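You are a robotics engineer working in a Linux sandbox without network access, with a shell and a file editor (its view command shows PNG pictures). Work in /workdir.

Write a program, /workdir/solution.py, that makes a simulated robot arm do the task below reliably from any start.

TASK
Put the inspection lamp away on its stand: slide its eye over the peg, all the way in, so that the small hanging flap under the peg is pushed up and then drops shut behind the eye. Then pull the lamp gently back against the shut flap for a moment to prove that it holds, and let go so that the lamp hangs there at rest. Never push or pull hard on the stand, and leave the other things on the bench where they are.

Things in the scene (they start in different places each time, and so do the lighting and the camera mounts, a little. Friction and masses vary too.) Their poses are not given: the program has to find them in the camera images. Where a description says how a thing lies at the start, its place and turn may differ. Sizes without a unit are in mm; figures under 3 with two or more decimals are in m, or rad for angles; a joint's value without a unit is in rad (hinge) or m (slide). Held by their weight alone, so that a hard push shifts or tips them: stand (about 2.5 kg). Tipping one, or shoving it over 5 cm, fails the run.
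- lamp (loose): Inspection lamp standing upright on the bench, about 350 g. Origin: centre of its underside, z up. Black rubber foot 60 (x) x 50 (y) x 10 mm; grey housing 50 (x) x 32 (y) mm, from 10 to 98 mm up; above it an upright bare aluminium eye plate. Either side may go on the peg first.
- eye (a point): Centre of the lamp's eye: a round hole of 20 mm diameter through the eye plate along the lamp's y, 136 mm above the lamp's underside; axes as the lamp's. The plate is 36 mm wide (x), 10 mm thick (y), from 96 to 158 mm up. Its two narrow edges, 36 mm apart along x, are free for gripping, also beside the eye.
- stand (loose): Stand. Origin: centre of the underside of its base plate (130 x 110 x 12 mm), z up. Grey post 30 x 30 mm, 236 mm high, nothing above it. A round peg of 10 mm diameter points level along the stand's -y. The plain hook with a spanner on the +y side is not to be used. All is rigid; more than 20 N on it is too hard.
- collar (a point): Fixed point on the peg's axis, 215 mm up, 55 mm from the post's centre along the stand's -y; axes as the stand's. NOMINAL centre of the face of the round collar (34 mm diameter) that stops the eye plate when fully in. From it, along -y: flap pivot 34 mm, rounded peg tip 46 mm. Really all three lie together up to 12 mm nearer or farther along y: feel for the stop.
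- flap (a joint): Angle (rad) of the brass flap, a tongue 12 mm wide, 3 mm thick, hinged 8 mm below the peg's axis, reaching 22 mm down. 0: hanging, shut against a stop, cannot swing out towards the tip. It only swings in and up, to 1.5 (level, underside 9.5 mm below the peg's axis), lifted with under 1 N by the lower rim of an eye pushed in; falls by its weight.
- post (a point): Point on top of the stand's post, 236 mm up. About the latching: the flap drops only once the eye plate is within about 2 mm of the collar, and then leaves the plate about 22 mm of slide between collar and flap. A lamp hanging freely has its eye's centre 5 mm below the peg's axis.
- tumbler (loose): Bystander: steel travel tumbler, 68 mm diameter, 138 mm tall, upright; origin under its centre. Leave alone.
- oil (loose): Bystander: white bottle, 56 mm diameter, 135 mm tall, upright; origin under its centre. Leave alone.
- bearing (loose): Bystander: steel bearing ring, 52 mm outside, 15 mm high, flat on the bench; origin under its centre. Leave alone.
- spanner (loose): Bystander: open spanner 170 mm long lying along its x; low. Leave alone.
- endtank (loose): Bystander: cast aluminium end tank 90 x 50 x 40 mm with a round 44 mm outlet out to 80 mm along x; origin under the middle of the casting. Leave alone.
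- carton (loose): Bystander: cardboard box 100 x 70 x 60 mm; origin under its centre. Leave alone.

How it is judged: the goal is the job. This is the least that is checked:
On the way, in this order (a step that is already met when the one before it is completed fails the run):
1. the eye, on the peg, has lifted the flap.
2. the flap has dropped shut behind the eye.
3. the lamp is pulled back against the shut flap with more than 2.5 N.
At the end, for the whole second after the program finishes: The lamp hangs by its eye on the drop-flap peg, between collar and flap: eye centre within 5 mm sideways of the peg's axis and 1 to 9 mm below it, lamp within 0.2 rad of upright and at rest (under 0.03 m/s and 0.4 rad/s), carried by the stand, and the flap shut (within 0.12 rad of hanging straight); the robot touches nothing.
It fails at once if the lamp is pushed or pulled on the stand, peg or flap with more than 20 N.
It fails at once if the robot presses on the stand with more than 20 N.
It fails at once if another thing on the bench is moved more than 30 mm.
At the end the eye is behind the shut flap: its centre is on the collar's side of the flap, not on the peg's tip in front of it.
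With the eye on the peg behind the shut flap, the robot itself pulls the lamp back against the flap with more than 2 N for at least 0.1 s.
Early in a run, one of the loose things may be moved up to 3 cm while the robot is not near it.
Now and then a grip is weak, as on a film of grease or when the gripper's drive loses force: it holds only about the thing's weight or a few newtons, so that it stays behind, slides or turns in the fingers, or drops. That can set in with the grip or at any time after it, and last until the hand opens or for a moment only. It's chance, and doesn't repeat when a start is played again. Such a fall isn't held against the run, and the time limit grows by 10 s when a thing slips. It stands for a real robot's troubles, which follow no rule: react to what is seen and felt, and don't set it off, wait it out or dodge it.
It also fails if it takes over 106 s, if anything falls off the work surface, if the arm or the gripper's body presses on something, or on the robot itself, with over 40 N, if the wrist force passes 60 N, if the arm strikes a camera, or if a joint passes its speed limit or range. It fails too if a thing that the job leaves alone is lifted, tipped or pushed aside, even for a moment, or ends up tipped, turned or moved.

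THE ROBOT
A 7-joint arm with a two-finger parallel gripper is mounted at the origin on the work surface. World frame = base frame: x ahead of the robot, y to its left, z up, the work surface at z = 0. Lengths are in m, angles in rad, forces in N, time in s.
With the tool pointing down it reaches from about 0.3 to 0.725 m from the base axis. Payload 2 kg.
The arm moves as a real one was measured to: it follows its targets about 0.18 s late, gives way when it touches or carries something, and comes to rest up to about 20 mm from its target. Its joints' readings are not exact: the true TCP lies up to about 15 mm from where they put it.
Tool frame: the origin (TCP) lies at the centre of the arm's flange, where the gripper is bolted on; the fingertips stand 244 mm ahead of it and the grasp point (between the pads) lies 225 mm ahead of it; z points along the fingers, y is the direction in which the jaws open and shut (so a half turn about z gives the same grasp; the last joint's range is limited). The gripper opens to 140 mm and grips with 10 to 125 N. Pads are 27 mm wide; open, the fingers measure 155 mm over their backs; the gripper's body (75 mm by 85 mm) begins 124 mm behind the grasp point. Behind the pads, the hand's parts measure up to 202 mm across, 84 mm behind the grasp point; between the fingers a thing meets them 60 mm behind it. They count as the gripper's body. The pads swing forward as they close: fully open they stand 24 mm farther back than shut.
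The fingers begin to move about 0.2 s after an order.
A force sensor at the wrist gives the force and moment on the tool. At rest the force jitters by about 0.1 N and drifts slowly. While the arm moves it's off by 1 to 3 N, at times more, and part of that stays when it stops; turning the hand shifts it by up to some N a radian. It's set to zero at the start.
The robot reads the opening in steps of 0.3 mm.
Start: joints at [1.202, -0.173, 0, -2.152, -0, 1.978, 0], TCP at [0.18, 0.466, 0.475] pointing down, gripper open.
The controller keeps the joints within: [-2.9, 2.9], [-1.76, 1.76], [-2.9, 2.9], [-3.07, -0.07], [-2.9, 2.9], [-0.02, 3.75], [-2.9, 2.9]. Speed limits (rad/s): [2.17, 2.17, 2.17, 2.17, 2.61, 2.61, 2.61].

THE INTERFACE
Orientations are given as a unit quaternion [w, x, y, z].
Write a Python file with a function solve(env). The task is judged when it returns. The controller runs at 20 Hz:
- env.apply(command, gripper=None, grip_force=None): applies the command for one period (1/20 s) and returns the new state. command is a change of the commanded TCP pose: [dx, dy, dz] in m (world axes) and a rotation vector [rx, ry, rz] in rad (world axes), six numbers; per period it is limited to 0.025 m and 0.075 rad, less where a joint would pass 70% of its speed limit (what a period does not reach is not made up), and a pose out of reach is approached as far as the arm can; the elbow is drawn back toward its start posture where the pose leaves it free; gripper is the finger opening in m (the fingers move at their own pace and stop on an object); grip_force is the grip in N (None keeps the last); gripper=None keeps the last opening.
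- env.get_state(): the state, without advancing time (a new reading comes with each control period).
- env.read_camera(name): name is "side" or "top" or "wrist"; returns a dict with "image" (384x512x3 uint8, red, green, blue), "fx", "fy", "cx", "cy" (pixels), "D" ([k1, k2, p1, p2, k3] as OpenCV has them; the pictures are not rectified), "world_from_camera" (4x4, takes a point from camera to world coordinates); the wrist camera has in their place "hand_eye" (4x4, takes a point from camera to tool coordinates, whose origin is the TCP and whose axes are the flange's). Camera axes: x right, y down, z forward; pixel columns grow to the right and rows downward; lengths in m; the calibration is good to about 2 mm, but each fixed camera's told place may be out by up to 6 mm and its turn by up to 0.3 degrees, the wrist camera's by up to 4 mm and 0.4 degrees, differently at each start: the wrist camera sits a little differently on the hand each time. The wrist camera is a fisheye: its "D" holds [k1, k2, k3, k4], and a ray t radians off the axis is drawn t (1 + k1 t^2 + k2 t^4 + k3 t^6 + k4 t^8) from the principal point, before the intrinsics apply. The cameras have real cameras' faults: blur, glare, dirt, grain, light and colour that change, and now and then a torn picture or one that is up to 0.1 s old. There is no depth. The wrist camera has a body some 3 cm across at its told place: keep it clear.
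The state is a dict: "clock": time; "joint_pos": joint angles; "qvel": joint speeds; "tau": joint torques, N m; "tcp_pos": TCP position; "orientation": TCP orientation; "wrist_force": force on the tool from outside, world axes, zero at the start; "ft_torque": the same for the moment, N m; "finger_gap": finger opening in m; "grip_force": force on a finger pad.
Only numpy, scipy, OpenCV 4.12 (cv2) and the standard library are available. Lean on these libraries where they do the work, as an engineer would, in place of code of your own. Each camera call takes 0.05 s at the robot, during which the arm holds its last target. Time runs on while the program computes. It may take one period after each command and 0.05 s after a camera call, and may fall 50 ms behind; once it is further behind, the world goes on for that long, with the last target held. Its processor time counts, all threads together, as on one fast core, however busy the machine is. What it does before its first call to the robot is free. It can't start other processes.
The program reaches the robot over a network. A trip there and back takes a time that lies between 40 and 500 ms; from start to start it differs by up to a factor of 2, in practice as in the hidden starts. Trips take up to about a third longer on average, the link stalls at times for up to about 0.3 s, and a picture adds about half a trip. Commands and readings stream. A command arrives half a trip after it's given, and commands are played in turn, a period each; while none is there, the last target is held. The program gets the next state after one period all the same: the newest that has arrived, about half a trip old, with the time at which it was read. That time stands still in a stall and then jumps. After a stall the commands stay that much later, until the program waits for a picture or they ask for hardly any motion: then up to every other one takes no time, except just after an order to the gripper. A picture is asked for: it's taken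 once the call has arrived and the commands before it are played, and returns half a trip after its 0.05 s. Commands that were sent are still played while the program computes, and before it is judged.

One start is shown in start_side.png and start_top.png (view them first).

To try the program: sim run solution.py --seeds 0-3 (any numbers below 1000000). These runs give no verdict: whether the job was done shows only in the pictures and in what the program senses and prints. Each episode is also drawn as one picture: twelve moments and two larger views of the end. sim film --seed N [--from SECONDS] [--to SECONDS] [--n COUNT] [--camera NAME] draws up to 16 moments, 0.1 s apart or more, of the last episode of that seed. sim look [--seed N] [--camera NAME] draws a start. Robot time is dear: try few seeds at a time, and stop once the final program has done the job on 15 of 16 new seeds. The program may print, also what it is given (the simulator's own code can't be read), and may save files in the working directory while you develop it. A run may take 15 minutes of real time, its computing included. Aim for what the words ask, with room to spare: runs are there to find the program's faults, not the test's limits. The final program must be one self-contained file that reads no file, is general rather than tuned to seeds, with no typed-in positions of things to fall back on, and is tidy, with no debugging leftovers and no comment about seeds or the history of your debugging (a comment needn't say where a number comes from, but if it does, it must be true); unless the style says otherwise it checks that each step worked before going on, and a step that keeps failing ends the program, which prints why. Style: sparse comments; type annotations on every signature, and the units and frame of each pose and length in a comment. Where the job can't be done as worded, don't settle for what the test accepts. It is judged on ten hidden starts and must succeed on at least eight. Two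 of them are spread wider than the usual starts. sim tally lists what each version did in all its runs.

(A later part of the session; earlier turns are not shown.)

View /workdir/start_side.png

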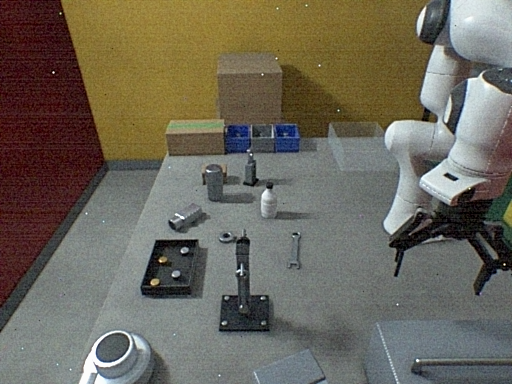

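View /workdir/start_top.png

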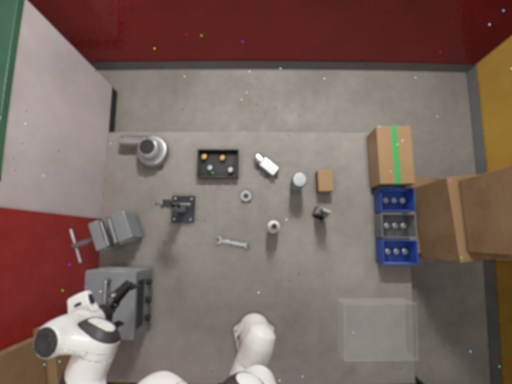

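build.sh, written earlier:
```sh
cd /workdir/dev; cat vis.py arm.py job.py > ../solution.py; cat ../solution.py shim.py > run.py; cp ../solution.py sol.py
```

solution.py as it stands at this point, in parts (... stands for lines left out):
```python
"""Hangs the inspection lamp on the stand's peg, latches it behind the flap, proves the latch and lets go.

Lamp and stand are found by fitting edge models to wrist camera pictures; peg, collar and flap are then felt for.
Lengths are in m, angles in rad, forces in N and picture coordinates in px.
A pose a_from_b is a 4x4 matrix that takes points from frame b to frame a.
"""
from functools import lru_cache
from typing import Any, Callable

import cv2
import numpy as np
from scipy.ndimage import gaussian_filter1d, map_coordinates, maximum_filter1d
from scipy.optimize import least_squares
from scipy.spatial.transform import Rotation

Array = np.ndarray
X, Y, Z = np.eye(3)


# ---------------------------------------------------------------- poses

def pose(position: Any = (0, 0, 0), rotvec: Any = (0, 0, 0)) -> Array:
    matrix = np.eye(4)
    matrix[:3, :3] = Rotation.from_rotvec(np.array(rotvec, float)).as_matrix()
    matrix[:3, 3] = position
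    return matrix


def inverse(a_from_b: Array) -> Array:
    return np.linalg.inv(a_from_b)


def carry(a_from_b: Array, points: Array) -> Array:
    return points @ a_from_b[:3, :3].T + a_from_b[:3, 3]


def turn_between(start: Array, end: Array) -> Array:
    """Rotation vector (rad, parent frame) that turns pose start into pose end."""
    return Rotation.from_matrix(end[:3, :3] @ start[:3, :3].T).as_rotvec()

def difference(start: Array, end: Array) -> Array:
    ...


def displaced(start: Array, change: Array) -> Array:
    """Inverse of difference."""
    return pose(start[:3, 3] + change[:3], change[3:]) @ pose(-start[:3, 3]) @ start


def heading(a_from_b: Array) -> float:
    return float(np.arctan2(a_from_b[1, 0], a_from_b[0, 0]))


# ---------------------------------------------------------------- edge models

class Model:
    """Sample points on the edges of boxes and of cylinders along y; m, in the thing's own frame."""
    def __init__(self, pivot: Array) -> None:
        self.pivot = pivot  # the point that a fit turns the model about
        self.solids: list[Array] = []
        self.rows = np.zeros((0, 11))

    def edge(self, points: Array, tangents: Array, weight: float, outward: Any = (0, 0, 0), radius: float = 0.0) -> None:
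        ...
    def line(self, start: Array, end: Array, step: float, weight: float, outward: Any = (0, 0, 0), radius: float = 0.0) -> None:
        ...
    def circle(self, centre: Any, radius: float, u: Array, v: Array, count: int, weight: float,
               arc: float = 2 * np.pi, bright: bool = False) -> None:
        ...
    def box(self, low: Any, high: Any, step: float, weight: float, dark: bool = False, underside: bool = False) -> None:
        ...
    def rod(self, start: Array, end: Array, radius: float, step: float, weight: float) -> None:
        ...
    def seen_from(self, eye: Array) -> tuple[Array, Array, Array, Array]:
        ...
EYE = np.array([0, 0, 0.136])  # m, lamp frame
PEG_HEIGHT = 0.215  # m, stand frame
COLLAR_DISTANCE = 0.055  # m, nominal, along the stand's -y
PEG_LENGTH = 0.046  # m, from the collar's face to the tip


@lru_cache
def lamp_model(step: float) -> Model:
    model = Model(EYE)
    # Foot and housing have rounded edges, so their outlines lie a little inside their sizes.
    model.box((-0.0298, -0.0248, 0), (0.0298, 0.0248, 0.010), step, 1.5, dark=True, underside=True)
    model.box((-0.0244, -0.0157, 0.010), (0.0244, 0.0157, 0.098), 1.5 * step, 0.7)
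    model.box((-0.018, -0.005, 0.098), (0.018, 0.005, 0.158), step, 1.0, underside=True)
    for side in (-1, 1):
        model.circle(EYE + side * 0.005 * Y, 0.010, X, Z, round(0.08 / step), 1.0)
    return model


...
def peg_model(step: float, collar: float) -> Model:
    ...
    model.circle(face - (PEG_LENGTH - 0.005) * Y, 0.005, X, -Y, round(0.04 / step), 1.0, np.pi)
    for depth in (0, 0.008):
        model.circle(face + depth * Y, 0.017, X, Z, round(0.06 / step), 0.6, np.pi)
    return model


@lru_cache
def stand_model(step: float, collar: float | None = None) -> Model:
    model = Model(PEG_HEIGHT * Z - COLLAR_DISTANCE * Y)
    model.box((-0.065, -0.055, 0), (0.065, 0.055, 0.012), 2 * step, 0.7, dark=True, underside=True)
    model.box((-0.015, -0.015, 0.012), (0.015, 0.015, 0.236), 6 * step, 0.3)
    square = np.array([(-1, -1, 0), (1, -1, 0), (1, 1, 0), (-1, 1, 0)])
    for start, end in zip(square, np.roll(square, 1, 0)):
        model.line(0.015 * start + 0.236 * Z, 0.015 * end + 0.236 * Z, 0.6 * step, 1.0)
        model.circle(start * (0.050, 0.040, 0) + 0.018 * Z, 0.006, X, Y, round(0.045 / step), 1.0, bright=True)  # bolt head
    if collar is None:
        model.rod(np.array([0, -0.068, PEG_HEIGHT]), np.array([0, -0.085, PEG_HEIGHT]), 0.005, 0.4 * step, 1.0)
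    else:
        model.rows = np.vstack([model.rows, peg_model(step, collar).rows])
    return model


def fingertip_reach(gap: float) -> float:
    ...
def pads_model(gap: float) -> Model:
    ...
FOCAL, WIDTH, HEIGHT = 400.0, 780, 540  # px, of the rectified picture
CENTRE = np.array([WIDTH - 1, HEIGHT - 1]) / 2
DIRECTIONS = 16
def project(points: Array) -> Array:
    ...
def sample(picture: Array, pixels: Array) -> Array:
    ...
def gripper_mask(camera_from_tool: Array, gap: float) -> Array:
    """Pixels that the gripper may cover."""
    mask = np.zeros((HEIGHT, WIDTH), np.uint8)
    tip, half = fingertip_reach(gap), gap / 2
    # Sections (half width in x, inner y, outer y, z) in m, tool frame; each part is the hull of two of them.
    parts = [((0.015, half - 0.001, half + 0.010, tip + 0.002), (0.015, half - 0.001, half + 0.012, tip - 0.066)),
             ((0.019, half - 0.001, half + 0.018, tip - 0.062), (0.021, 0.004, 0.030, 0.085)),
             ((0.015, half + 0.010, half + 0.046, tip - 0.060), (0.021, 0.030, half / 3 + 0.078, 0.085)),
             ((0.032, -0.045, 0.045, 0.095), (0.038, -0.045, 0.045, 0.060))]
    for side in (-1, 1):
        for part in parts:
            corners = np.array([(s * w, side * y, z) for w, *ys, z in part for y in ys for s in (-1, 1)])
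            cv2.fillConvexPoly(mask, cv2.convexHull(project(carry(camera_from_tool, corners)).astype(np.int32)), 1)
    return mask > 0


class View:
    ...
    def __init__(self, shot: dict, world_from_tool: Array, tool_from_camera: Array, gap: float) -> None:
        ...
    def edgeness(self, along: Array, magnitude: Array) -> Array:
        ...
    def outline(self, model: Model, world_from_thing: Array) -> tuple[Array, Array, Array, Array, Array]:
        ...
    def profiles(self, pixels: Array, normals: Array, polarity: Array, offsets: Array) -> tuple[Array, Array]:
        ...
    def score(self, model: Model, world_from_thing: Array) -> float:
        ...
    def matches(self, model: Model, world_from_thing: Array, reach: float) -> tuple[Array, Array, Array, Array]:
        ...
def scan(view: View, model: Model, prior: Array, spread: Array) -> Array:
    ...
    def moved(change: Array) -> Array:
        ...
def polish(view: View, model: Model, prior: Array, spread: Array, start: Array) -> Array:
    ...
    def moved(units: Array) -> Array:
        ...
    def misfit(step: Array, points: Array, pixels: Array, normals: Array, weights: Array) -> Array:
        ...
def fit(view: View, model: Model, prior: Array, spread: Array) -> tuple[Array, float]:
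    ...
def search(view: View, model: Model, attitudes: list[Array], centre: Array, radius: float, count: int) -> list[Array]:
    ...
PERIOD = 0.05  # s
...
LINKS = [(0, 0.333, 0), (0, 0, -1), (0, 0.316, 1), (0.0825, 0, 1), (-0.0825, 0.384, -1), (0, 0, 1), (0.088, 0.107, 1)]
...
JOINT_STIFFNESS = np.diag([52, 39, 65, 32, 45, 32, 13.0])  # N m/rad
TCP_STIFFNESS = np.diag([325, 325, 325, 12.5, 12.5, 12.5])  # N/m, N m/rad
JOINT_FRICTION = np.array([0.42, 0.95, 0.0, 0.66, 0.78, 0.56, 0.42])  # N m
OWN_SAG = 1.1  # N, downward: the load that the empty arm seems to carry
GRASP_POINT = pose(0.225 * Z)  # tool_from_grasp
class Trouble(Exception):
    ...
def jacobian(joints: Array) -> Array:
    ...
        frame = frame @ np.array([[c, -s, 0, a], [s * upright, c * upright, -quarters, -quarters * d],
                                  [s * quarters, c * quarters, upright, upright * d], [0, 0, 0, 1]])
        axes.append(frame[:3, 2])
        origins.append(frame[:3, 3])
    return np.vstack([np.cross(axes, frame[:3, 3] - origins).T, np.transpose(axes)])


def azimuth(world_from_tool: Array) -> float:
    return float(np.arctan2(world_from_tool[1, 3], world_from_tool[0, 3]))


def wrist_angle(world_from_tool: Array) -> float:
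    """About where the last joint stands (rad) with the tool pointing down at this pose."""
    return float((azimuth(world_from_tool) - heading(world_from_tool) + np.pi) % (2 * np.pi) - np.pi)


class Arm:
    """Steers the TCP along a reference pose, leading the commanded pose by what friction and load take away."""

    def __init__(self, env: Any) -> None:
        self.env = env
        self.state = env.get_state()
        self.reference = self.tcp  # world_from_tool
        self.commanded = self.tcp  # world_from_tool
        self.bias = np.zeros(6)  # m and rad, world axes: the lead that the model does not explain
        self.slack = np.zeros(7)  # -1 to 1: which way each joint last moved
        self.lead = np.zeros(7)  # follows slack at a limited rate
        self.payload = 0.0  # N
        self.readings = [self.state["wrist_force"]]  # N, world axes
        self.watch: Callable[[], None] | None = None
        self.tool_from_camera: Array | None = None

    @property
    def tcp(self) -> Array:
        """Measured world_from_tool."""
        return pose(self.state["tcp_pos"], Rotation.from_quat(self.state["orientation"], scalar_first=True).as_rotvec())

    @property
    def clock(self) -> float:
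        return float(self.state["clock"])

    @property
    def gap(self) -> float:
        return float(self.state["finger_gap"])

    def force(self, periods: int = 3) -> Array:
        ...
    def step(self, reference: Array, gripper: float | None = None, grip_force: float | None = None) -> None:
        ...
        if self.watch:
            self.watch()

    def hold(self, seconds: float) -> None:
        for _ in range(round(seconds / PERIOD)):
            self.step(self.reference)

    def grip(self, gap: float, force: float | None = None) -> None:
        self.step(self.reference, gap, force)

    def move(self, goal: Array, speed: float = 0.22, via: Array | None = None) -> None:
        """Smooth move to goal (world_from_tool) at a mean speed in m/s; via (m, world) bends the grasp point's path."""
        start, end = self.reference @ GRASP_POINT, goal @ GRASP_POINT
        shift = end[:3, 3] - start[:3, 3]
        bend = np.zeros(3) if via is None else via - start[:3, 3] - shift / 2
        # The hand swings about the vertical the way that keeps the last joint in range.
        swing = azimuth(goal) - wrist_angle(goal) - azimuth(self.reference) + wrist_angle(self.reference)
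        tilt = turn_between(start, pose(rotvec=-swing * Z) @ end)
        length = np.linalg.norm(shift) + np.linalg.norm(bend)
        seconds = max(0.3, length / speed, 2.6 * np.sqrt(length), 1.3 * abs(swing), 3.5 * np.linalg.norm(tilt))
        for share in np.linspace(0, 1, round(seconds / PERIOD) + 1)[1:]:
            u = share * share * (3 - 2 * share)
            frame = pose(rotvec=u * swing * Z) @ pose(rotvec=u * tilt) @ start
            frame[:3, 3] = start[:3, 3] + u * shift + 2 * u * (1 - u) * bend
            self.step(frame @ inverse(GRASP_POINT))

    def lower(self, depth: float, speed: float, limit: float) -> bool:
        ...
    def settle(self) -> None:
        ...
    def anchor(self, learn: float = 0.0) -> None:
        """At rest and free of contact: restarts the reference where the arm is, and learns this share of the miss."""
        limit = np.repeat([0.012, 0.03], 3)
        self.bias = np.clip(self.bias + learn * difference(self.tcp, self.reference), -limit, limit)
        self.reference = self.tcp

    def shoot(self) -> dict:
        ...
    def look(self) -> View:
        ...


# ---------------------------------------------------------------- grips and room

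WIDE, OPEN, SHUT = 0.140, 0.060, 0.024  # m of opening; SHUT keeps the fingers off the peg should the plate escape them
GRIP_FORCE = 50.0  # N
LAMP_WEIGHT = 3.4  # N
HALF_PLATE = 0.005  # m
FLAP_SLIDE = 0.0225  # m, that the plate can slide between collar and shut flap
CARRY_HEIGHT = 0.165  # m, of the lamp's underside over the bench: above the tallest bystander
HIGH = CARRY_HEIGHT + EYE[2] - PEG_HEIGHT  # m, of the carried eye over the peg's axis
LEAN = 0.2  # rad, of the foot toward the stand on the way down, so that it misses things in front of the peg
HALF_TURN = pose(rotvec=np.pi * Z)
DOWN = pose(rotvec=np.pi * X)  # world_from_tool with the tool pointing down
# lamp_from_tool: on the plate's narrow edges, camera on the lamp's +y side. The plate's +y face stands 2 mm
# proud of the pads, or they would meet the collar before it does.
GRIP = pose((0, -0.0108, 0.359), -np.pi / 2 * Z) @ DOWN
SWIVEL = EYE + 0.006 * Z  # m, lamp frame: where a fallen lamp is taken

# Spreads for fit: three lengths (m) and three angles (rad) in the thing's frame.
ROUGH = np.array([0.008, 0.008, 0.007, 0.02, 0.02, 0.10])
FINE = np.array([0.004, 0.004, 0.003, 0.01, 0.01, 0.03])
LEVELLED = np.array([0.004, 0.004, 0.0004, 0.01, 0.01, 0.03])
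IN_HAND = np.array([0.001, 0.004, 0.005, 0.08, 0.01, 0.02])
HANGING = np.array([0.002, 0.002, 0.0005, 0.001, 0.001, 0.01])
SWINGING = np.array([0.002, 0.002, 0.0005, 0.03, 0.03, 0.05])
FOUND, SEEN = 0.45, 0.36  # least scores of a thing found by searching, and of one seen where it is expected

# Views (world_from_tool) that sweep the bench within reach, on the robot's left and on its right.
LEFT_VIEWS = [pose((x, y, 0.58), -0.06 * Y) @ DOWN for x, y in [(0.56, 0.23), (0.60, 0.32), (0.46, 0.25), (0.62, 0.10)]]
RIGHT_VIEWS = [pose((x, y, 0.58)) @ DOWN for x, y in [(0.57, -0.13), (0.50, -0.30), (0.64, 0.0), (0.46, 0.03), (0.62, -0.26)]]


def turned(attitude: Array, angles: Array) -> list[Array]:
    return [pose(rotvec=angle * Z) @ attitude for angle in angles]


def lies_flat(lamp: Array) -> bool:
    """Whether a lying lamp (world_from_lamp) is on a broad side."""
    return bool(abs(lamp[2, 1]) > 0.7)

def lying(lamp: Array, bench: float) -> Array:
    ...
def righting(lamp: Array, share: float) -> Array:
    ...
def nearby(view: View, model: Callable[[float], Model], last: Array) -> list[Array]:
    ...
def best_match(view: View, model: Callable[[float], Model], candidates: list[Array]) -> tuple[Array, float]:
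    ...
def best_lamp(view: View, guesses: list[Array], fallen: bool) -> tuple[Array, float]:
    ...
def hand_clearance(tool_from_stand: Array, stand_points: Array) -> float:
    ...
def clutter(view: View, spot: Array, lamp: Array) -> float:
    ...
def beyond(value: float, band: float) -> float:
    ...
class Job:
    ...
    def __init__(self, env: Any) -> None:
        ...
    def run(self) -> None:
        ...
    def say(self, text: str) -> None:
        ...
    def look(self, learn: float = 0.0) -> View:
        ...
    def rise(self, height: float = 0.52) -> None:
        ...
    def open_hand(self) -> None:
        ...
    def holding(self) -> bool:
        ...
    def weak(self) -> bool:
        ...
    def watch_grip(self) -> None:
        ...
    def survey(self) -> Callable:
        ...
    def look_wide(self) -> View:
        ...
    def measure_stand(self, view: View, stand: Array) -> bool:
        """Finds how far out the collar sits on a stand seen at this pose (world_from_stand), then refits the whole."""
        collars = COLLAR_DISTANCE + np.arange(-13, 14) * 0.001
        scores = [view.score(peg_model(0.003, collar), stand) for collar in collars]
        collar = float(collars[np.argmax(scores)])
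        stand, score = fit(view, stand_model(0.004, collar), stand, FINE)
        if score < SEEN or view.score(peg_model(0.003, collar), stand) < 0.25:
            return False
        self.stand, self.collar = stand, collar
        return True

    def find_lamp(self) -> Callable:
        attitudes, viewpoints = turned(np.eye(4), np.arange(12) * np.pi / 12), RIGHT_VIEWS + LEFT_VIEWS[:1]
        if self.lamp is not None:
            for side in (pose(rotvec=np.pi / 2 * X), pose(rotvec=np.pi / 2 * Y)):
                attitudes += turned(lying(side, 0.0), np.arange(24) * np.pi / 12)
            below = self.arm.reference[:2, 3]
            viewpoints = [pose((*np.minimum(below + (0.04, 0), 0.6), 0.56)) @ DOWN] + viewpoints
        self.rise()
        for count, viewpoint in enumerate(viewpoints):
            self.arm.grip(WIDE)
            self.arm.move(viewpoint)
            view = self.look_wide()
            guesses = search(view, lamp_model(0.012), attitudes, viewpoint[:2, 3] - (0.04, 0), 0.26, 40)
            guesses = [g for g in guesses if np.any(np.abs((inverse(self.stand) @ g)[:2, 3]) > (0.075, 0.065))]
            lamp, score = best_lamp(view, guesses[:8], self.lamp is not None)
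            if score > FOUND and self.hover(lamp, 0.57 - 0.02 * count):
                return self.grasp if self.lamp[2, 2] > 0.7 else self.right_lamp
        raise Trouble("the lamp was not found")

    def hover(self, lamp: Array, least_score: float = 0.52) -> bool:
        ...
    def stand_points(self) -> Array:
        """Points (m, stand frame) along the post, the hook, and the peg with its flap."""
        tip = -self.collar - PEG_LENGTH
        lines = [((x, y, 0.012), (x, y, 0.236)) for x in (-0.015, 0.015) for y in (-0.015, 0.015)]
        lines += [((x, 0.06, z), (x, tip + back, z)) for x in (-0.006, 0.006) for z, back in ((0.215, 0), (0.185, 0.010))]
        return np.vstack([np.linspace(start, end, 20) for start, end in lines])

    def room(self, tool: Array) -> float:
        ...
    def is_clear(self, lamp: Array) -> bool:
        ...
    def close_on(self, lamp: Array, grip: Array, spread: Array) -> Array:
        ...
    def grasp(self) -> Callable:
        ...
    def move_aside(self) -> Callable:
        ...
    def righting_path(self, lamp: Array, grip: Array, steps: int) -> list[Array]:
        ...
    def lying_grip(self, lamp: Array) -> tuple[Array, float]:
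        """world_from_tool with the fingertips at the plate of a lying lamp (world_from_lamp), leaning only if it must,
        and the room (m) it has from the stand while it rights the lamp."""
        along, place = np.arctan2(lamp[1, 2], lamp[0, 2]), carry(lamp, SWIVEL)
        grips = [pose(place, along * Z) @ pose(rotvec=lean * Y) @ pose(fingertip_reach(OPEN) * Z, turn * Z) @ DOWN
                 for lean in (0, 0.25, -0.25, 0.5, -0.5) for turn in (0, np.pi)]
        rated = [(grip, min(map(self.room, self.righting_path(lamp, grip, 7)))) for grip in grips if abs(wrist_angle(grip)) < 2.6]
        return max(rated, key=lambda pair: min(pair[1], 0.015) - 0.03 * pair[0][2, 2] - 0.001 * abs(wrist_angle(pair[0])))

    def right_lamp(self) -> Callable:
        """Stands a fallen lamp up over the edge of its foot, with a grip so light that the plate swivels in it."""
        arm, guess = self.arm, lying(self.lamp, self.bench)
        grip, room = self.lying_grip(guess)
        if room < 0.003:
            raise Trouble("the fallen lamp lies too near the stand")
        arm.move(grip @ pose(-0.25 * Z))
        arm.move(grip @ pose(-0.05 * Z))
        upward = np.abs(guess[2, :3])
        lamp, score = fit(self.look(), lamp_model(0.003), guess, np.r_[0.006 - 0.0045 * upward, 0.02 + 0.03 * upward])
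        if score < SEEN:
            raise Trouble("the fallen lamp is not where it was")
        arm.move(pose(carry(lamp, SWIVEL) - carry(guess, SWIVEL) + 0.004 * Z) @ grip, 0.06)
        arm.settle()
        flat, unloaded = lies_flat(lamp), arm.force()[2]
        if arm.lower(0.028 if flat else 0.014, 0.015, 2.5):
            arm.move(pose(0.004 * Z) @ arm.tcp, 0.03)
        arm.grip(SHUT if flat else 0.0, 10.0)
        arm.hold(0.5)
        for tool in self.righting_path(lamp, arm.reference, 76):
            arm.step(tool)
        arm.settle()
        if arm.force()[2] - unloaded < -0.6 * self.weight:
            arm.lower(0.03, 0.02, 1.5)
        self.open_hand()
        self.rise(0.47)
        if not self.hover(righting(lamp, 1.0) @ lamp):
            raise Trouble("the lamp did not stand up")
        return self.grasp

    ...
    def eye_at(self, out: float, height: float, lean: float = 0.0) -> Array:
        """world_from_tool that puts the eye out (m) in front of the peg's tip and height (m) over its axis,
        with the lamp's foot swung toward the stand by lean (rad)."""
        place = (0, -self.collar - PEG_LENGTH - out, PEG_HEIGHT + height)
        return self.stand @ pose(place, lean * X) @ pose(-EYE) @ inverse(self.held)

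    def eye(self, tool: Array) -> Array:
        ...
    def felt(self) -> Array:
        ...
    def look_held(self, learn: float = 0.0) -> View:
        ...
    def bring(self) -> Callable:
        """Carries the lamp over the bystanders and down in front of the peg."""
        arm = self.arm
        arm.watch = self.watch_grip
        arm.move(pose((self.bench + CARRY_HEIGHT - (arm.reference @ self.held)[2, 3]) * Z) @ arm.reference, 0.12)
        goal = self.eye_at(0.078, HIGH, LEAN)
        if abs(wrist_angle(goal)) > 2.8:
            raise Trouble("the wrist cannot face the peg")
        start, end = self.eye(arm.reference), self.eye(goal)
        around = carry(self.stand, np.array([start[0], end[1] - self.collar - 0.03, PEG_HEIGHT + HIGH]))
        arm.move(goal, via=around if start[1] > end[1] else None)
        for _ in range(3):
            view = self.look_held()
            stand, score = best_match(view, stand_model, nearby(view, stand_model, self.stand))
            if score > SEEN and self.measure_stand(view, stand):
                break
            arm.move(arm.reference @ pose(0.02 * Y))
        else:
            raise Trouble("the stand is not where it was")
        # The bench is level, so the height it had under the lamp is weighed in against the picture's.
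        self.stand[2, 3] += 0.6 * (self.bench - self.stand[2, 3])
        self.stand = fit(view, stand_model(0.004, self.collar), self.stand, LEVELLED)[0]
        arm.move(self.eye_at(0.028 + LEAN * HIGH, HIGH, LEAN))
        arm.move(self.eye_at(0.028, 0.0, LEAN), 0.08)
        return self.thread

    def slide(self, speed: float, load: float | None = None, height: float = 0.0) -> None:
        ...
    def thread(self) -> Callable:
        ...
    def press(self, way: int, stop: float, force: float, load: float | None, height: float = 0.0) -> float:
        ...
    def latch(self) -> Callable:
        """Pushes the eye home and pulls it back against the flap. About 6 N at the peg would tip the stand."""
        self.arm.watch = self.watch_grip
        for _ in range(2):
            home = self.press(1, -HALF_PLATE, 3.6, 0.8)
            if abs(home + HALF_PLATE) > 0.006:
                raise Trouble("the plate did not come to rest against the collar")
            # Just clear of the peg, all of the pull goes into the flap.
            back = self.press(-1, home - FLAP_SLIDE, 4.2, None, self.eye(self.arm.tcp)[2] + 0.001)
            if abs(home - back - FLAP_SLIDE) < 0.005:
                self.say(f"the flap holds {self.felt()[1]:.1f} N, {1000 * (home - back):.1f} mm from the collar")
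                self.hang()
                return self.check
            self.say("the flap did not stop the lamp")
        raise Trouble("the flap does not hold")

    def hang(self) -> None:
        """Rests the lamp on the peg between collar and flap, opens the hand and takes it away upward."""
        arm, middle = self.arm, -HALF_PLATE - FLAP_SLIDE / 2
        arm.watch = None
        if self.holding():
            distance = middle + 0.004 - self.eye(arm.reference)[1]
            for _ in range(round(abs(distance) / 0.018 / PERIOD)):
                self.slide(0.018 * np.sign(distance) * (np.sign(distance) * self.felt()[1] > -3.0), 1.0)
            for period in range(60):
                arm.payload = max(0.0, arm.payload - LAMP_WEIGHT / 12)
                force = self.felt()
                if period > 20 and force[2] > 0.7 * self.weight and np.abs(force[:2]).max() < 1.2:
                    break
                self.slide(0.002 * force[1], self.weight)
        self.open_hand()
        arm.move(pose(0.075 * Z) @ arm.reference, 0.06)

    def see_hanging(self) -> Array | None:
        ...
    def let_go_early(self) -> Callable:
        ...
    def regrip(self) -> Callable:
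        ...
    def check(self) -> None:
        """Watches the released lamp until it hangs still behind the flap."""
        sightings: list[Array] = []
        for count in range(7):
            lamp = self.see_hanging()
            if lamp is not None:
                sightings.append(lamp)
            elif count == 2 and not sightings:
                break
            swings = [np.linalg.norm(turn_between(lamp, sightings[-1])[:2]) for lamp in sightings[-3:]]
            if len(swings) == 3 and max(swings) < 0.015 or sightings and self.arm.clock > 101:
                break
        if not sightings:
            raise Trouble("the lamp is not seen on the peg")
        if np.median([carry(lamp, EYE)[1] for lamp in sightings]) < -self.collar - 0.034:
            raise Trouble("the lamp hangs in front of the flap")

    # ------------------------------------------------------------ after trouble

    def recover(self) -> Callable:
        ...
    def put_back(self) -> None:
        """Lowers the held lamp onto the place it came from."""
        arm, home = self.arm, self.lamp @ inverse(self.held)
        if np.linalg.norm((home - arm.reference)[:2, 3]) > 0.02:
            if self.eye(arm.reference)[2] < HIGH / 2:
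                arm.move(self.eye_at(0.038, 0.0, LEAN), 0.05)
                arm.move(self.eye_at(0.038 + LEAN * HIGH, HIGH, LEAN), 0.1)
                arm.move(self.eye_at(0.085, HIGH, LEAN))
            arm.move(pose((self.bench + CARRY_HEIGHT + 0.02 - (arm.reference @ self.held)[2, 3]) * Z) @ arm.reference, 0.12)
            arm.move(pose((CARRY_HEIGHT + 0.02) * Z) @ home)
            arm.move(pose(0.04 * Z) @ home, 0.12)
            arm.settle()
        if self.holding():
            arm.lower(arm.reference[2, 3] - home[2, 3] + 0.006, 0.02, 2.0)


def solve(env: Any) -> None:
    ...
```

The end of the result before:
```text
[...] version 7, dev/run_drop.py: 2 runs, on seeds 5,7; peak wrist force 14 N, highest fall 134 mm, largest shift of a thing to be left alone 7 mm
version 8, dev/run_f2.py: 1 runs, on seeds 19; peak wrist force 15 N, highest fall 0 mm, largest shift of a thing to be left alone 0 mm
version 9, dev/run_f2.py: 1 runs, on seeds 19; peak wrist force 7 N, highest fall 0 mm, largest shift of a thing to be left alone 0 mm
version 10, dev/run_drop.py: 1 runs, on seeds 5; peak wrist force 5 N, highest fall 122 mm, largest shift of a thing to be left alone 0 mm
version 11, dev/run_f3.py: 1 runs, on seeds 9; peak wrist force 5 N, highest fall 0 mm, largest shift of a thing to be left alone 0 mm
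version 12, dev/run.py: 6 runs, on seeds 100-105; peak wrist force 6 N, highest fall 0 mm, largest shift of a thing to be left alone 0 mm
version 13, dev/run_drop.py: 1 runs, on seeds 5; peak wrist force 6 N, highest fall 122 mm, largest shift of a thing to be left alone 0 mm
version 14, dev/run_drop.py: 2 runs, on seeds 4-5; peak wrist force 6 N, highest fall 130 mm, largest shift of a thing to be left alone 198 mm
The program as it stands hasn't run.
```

```bash
cd /workdir; sed -n 268,352p dev/job.py; sed -n 284,291p dev/vis.py; nproc
```

```text
    # ------------------------------------------------------------ taking the lamp

    def close_on(self, lamp: Array, grip: Array, spread: Array) -> Array:
        """Comes in along the fingers to grip (lamp_from_tool) on lamp (world_from_lamp), steering by sight,
        and closes the hand. Returns the lamp's pose as last seen."""
        arm = self.arm
        arm.move(lamp @ grip @ pose(-0.062 * Z))
        for attempt in range(5):
            seen, score = fit(self.look(0.6 if attempt else 0.0), lamp_model(0.003), lamp, spread)
            if score < SEEN:
                continue
            lamp = seen
            miss = np.abs(difference(grip @ GRASP_POINT, inverse(lamp) @ arm.tcp @ GRASP_POINT))
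            if np.all(miss < (0.0025, 0.0015 + 0.0005 * attempt, 0.006, 0.05, 0.05, 0.06)):
                break
            arm.move(lamp @ grip, 0.05)
        else:
            raise Trouble("the hand was not seen to come to the plate")
        self.free_force = arm.force()
        arm.grip(SHUT if abs(grip[0, 1]) > 0.7 else 0.0, GRIP_FORCE)
        arm.hold(0.5)
        self.held, self.slipped = inverse(arm.tcp) @ lamp, False
        return lamp

    def grasp(self) -> Callable:
        arm = self.arm
        if not self.is_clear(self.lamp):
            return self.move_aside
        self.lamp = self.close_on(self.lamp, GRIP, FINE * (1.5, 1.5, 1, 1, 1, 1.5))
        if self.lamp[2, 2] > np.cos(0.08):
            self.bench = self.lamp[2, 3]
        arm.payload = LAMP_WEIGHT
        arm.move(pose(0.022 * Z) @ arm.reference, 0.04)
        view = self.look()
        self.watch_grip()
        self.weight = self.free_force[2] - arm.force()[2]
        if self.weight < 0.6 * LAMP_WEIGHT:
            self.open_hand()
            raise Trouble("the lamp stayed behind")
        if self.weak():
            raise Trouble("the grip is weak")
        held, score = fit(view, lamp_model(0.003), arm.tcp @ self.held, IN_HAND * (2, 1, 0.6, 0.5, 2, 2))
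        held = inverse(arm.tcp) @ held
        eye = carry(held, EYE)  # m, tool frame
        if score < SEEN or abs(eye[2] - carry(self.held, EYE)[2]) > 0.004 or not -0.0150 < eye[0] < -0.0078:
            raise Trouble("the lamp sits badly in the fingers")
        # The bench is the surer measure of how deep the plate sits, so the picture corrects only the rest.
        self.held = pose((carry(self.held, EYE)[2] - eye[2]) * Z) @ held
        self.seen_held = held
        return self.bring

    def move_aside(self) -> Callable:
        """Shifts a lamp that stands too near the peg to a free patch of bench, by whichever grip has room."""
        arm, lamp = self.arm, self.lamp
        straight = pose(-GRIP[1, 3] * Y) @ GRIP
        grips = [pose(rotvec=quarters * np.pi / 2 * Z) @ pose(EYE, lean * X) @ pose(0.008 * Z - EYE) @ straight
                 for lean in (0, 0.35, -0.35) for quarters in range(4)]
        grip = max((g for g in grips if abs(wrist_angle(lamp @ g)) < 2.5), key=lambda g: min(self.room(lamp @ g), 0.015))
        away = lamp[:3, 3] - carry(self.stand, -(self.collar + 0.03) * Y)
        shifts = [length * pose(rotvec=angle * Z)[:3, 0] for length in (0.03, 0.05, 0.07, 0.09) for angle in np.arange(16) * np.pi / 8]
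        shifts = [s for s in shifts if s @ away > 0.3 * np.linalg.norm(s) * np.linalg.norm(away) and self.is_clear(pose(0.8 * s) @ lamp)]
        if self.room(lamp @ grip) < 0.003 or not shifts:
            raise Trouble("the stand leaves no room to grip the lamp")
        shift = min(shifts, key=lambda s: clutter(self.overview, lamp[:3, 3] + s, lamp) + 0.2 * np.linalg.norm(s))
        arm.move(lamp @ grip @ pose(-0.16 * Z))
        lamp = self.close_on(lamp, grip, FINE * 1.5)
        arm.payload = LAMP_WEIGHT
        arm.move(pose(0.010 * Z) @ arm.reference, 0.04)
        arm.move(pose(shift) @ arm.reference, 0.06)
        arm.settle()
        arm.lower(0.025, 0.012, 2.0)
        self.open_hand()
        self.rise()
        if not self.hover(pose(shift) @ lamp) or not self.is_clear(self.lamp):
            raise Trouble("the lamp did not come clear of the stand")
        return self.grasp

    def righting_path(self, lamp: Array, grip: Array, steps: int) -> list[Array]:
        """Poses (world_from_tool) from grip on that stand a lying lamp (world_from_lamp) up. Its weight swivels it
        in the fingers at first; toward the end, where that fails, the hand turns along with it."""
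        place = carry(lamp, SWIVEL)
        turn = min(0.45 if lies_flat(lamp) else 0.8, 1.0 - grip[:3, 2] @ lamp[:3, 2]) * np.cross(lamp[:3, 2], Z)
        shares = (1 - np.cos(np.linspace(0, np.pi, steps))) / 2
        return [pose(carry(righting(lamp, u), place) - 0.008 * u ** 3 * Z, u ** 3 * turn) @ pose(-place) @ grip for u in shares]


def scan(view: View, model: Model, prior: Array, spread: Array) -> Array:
    """Best pose (world_from_thing) on grids around prior. Each sample's edge profile is read once, and three
    coupled coordinates at a time are tried exhaustively, which keeps neighbouring parallel edges apart."""
    points, pixels, normals, polarity, weights = view.outline(model, prior)
    offsets = np.arange(-30, 30.1, 0.5)
    edgeness = view.profiles(pixels, normals, polarity, offsets)[1]
    edgeness = np.where(sample(view.usable, pixels[:, None] + offsets[:, None] * normals[:, None]) > 0.5, edgeness, 0.15)
4
```

```bash
cd /workdir/dev; python3 - <<'EOF'
import re
def sub(path, pairs):
    s=open(path).read()
    for a,b in pairs:
        assert s.count(a)==1,(a,s.count(a))
        s=s.replace(a,b)
    open(path,'w').write(s)
sub('vis.py',[
('A pose a_from_b is a 4x4 matrix that takes points from frame b to frame a.\n',
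 'A pose a_from_b is a 4x4 matrix that takes points from frame b to frame a. Where no comment says otherwise,\n'
 'a pose named after a thing (lamp, stand, tool) is world_from_thing, and one named held is tool_from_lamp.\n'),
('def pose(position: Any = (0, 0, 0), rotvec: Any = (0, 0, 0)) -> Array:\n',
 'def pose(position: Any = (0, 0, 0), rotvec: Any = (0, 0, 0)) -> Array:\n    """parent_from_child from a position (m) and a rotation vector (rad), both in the parent frame."""\n'),
('def carry(a_from_b: Array, points: Array) -> Array:\n','def carry(a_from_b: Array, points: Array) -> Array:\n    """Points (m) from frame b to frame a."""\n'),
('def heading(a_from_b: Array) -> float:\n','def heading(a_from_b: Array) -> float:\n    """Angle (rad) of b\'s x axis about a\'s z axis."""\n'),
('# the point that a fit turns the model about','# m, own frame: the point that a fit turns the model about'),
('def lamp_model(step: float) -> Model:\n','def lamp_model(step: float) -> Model:\n    """Samples about step (m) apart; m, lamp frame."""\n'),
('def stand_model(step: float, collar: float | None = None) -> Model:\n','def stand_model(step: float, collar: float | None = None) -> Model:\n    """Samples about step (m) apart; m, stand frame. Without collar (m), only what does not depend on it."""\n'),
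('"""Pixels that the gripper may cover."""','"""Pixels that the gripper may cover at this opening (m)."""'),
])
sub('arm.py',[
('def azimuth(world_from_tool: Array) -> float:\n','def azimuth(world_from_tool: Array) -> float:\n    """Angle (rad) of the TCP\'s place about the world\'s z axis."""\n'),
('        self.tool_from_camera: Array | None = None\n','        self.tool_from_camera: Array | None = None  # m\n'),
('    def gap(self) -> float:\n','    def gap(self) -> float:\n        """Finger opening in m."""\n'),
('    def grip(self, gap: float, force: float | None = None) -> None:\n','    def grip(self, gap: float, force: float | None = None) -> None:\n        """Orders an opening (m) and a grip (N)."""\n'),
('start, end = self.reference @ GRASP_POINT, goal @ GRASP_POINT\n','start, end = self.reference @ GRASP_POINT, goal @ GRASP_POINT  # world_from_grasp\n'),
('limit = np.repeat([0.012, 0.03], 3)\n','limit = np.repeat([0.012, 0.03], 3)  # m and rad, world axes\n'),
])
sub('job.py',[
('HALF_TURN = pose(rotvec=np.pi * Z)\n','HALF_TURN = pose(rotvec=np.pi * Z)  # about a frame\'s own z\n'),
('def turned(attitude: Array, angles: Array) -> list[Array]:\n','def turned(attitude: Array, angles: Array) -> list[Array]:\n    """A pose (world_from_thing) turned by each angle (rad) about the world\'s z axis."""\n'),
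('''        self.weight = self.free_force[2] - arm.force()[2]
        if self.weight < 0.6 * LAMP_WEIGHT:
            self.open_hand()
            raise Trouble("the lamp stayed behind")
''','''        lifted = self.free_force[2] - arm.force()[2]  # N
        if lifted < 0.6 * LAMP_WEIGHT:
            self.open_hand()
            raise Trouble("the lamp stayed behind")
        self.weight = lifted
'''),
('np.arange(-13, 14) * 0.001\n','np.arange(-13, 14) * 0.001  # m, along the stand\'s -y\n'),
('below = self.arm.reference[:2, 3]\n','below = self.arm.reference[:2, 3]  # m, world\n'),
('tip = -self.collar - PEG_LENGTH\n','tip = -self.collar - PEG_LENGTH  # m, stand y\n'),
('straight = pose(-GRIP[1, 3] * Y) @ GRIP\n','straight = pose(-GRIP[1, 3] * Y) @ GRIP  # lamp_from_tool, as are the grips\n'),
('away = lamp[:3, 3] - carry(self.stand, -(self.collar + 0.03) * Y)\n','away = lamp[:3, 3] - carry(self.stand, -(self.collar + 0.03) * Y)  # m, world axes, as are the shifts\n'),
('        place = carry(lamp, SWIVEL)\n','        place = carry(lamp, SWIVEL)  # m, world\n'),
('along, place = np.arctan2(lamp[1, 2], lamp[0, 2]), carry(lamp, SWIVEL)\n','along, place = np.arctan2(lamp[1, 2], lamp[0, 2]), carry(lamp, SWIVEL)  # rad and m, world\n'),
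('arm, guess = self.arm, lying(self.lamp, self.bench)\n','arm, guess = self.arm, lying(self.lamp, self.bench)  # world_from_lamp\n'),
('place = (0, -self.collar - PEG_LENGTH - out, PEG_HEIGHT + height)\n','place = (0, -self.collar - PEG_LENGTH - out, PEG_HEIGHT + height)  # m, stand frame\n'),
('goal = self.eye_at(0.078, HIGH, LEAN)\n','goal = self.eye_at(0.078, HIGH, LEAN)  # world_from_tool\n'),
('PEG_HEIGHT + HIGH]))\n','PEG_HEIGHT + HIGH]))  # m, world\n'),
('arm, middle = self.arm, -HALF_PLATE - FLAP_SLIDE / 2\n','arm, middle = self.arm, -HALF_PLATE - FLAP_SLIDE / 2  # m, stand y from the collar\n'),
('arm, home = self.arm, self.lamp @ inverse(self.held)\n','arm, home = self.arm, self.lamp @ inverse(self.held)  # world_from_tool\n'),
('home = self.press(1, -HALF_PLATE, 3.6, 0.8)\n','home = self.press(1, -HALF_PLATE, 3.6, 0.8)  # m, stand y from the collar, as is back\n'),
('''        sightings: list[Array] = []
''','''        sightings: list[Array] = []  # stand_from_lamp
'''),
('''            if len(swings) == 3 and max(swings) < 0.015 or sightings and self.arm.clock > 101:
                break
''','''            still = len(swings) == 3 and max(swings) < 0.015
            if still or sightings and self.arm.clock > LAST_LOOK:
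                break
'''),
('''            raise Trouble("the lamp hangs in front of the flap")
''','''            raise Trouble("the lamp hangs in front of the flap")
        if not still:
            self.say("the pictures did not confirm that the lamp has stopped swinging")
'''),
('HALF_PLATE = 0.005  # m\n','LAST_LOOK = 101.0  # s, shortly before time is up\nHALF_PLATE = 0.005  # m\n'),
])
EOF
sh build.sh; cd ..; python3 - <<'EOF'
import ast
t=ast.parse(open('solution.py').read())
for n in ast.walk(t):
    if isinstance(n,ast.FunctionDef):
        if n.returns is None or any(a.annotation is None and a.arg!='self' for a in n.args.args): print('unannotated',n.name)
EOF
python3 -m pyflakes solution.py 2>&1 | head; grep -n -i "seed\|debug\|TODO\|open(" solution.py; wc -l solution.py
(sim run solution.py --seeds 200 > dev/o200.txt 2>&1 & sim run solution.py --seeds 201 > dev/o201.txt 2>&1 & sim run solution.py --seeds 202 > dev/o202.txt 2>&1 & sim run solution.py --seeds 203 > dev/o203.txt 2>&1 & wait); cat dev/o20[0-3].txt
```

```text
1160 solution.py
seed 200: ran (55.67 s, 3.87 s of it while the program computed)
  peaks (forces smoothed over 0.04 s; joint_speed as a share of its limit): {'wrist_N': 5.88, 'joint_speed': 0.36}
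  printed:
    [ 45.0 s] the flap holds 3.8 N, 22.9 mm from the collar
    [ 53.9 s] the lamp hangs latched on the peg
seed 200 drawn, picture: /workdir/pics/film_27_200.png
1 run
seed 201: ran (53.83 s, 3.58 s of it while the program computed)
  peaks (forces smoothed over 0.04 s; joint_speed as a share of its limit): {'wrist_N': 6.17, 'joint_speed': 0.45}
  printed:
    [ 43.5 s] the flap holds 4.3 N, 23.1 mm from the collar
    [ 52.0 s] the lamp hangs latched on the peg
seed 201 drawn, picture: /workdir/pics/film_26_201.png
1 run
seed 202: ran (50.76 s, 3.76 s of it while the program computed)
  peaks (forces smoothed over 0.04 s; joint_speed as a share of its limit): {'wrist_N': 5.64, 'joint_speed': 0.4}
  printed:
    [ 41.2 s] the flap holds 3.8 N, 23.2 mm from the collar
    [ 49.0 s] the lamp hangs latched on the peg
seed 202 drawn, picture: /workdir/pics/film_25_202.png
1 run
seed 203: ran (65.9 s, 4.22 s of it while the program computed)
  peaks (forces smoothed over 0.04 s; joint_speed as a share of its limit): {'wrist_N': 5.85, 'joint_speed': 0.51}
  printed:
    [ 23.7 s] the lamp has slipped in the fingers
    [ 55.4 s] the flap holds 3.9 N, 23.1 mm from the collar
    [ 64.1 s] the lamp hangs latched on the peg
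seed 203 drawn, picture: /workdir/pics/film_28_203.png
1 run
```

View /workdir/pics/film_28_203.png

View /workdir/pics/film_27_200.png

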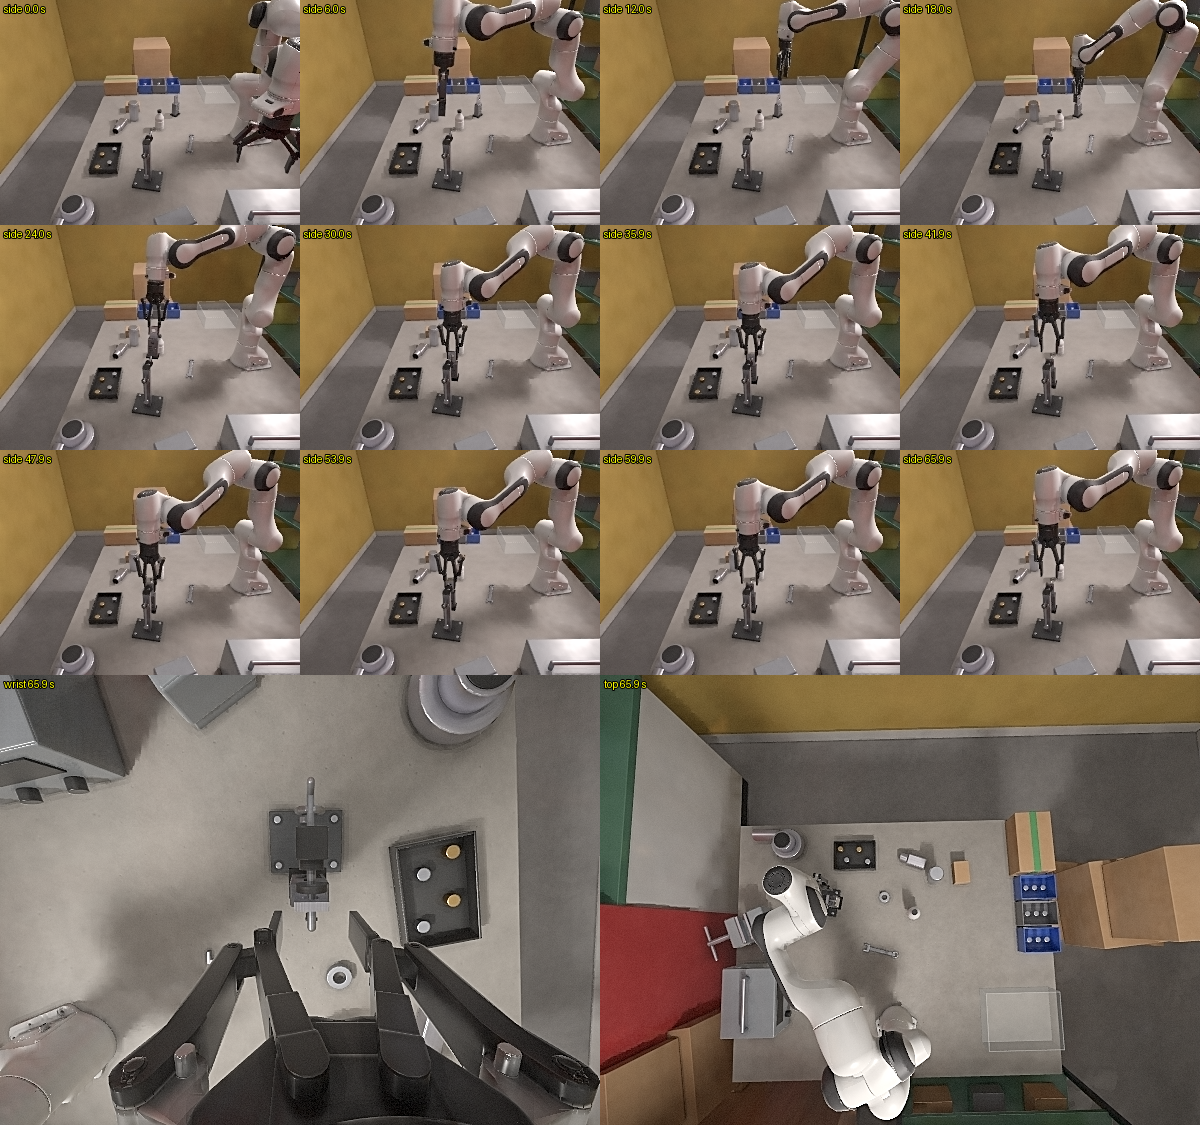

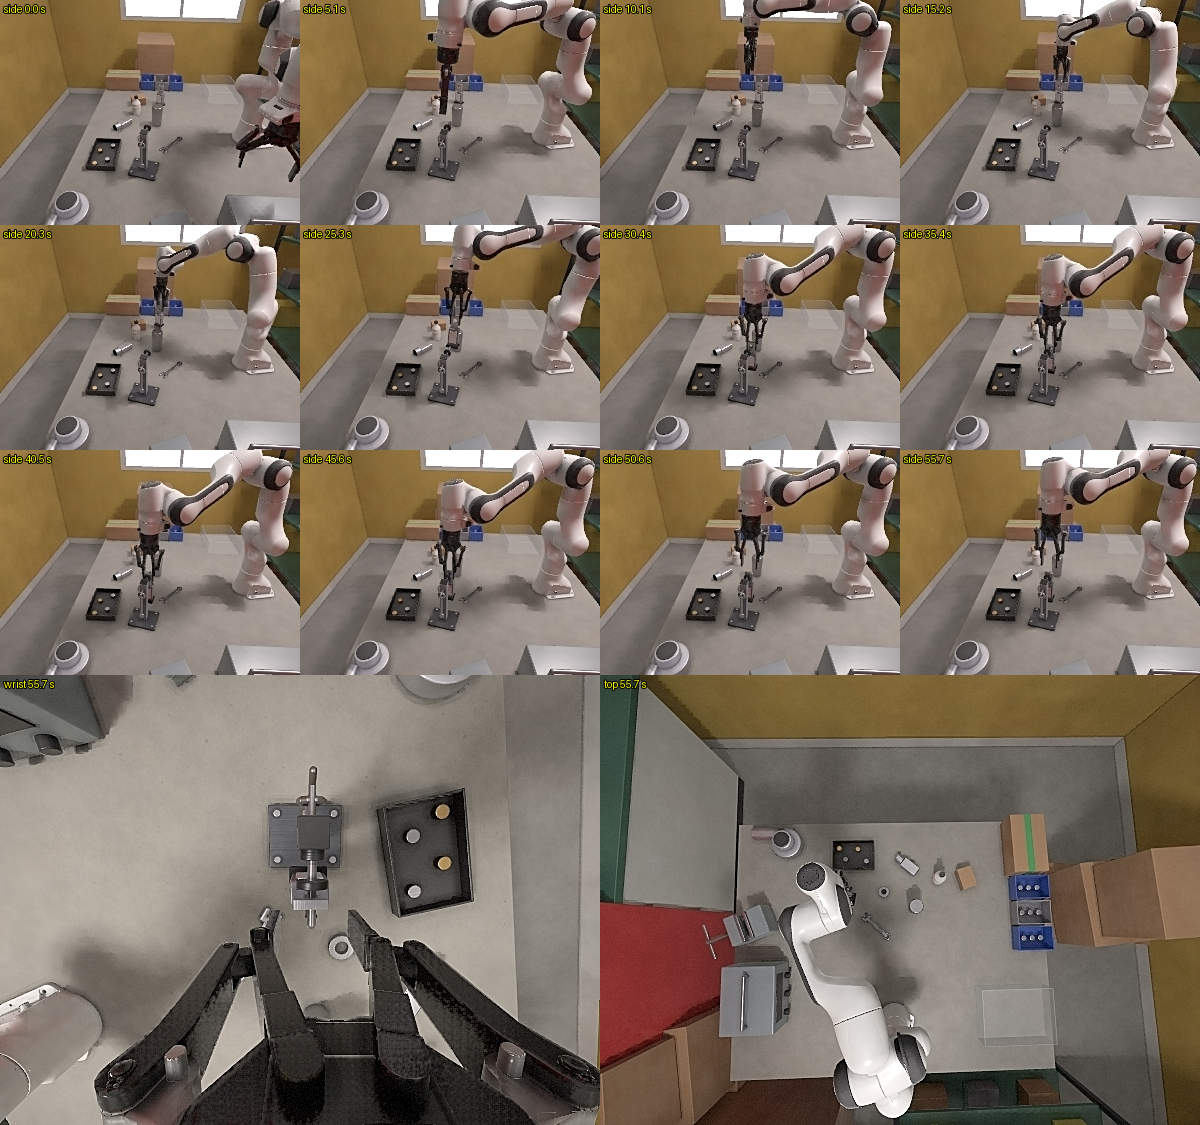

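```bash
cd /workdir; md5sum solution.py; (for s in 204 205 206 207; do sim run solution.py --seeds $s > dev/o$s.txt 2>&1 & done; wait); cat dev/o20[4-7].txt
```

```text
318036f0015e5c554d3053c95eca609d  solution.py
seed 204: ran (55.16 s, 4.18 s of it while the program computed)
  peaks (forces smoothed over 0.04 s; joint_speed as a share of its limit): {'wrist_N': 6.35, 'joint_speed': 0.45}
  printed:
    [ 43.8 s] the flap holds 3.7 N, 22.6 mm from the collar
    [ 53.4 s] the lamp hangs latched on the peg
seed 204 drawn, picture: /workdir/pics/film_31_204.png
1 run
seed 205: ran (58.13 s, 4.53 s of it while the program computed)
  peaks (forces smoothed over 0.04 s; joint_speed as a share of its limit): {'wrist_N': 5.91, 'joint_speed': 0.47}
  printed:
    [ 46.4 s] the flap holds 3.7 N, 22.9 mm from the collar
    [ 56.3 s] the lamp hangs latched on the peg
seed 205 drawn, picture: /workdir/pics/film_30_205.png
1 run
seed 206: ran (53.63 s, 4.88 s of it while the program computed)
  peaks (forces smoothed over 0.04 s; joint_speed as a share of its limit): {'wrist_N': 5.91, 'joint_speed': 0.41}
  printed:
    [ 43.0 s] the flap holds 4.1 N, 23.2 mm from the collar
    [ 51.8 s] the lamp hangs latched on the peg
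seed 206 drawn, picture: /workdir/pics/film_29_206.png
1 run
seed 207: ran (51.08 s, 4.13 s of it while the program computed)
  peaks (forces smoothed over 0.04 s; joint_speed as a share of its limit): {'wrist_N': 7.19, 'joint_speed': 0.45}
  printed:
    [ 40.9 s] the flap holds 4.3 N, 23.2 mm from the collar
    [ 49.2 s] the lamp hangs latched on the peg
seed 207 drawn, picture: /workdir/pics/film_32_207.png
1 run
```

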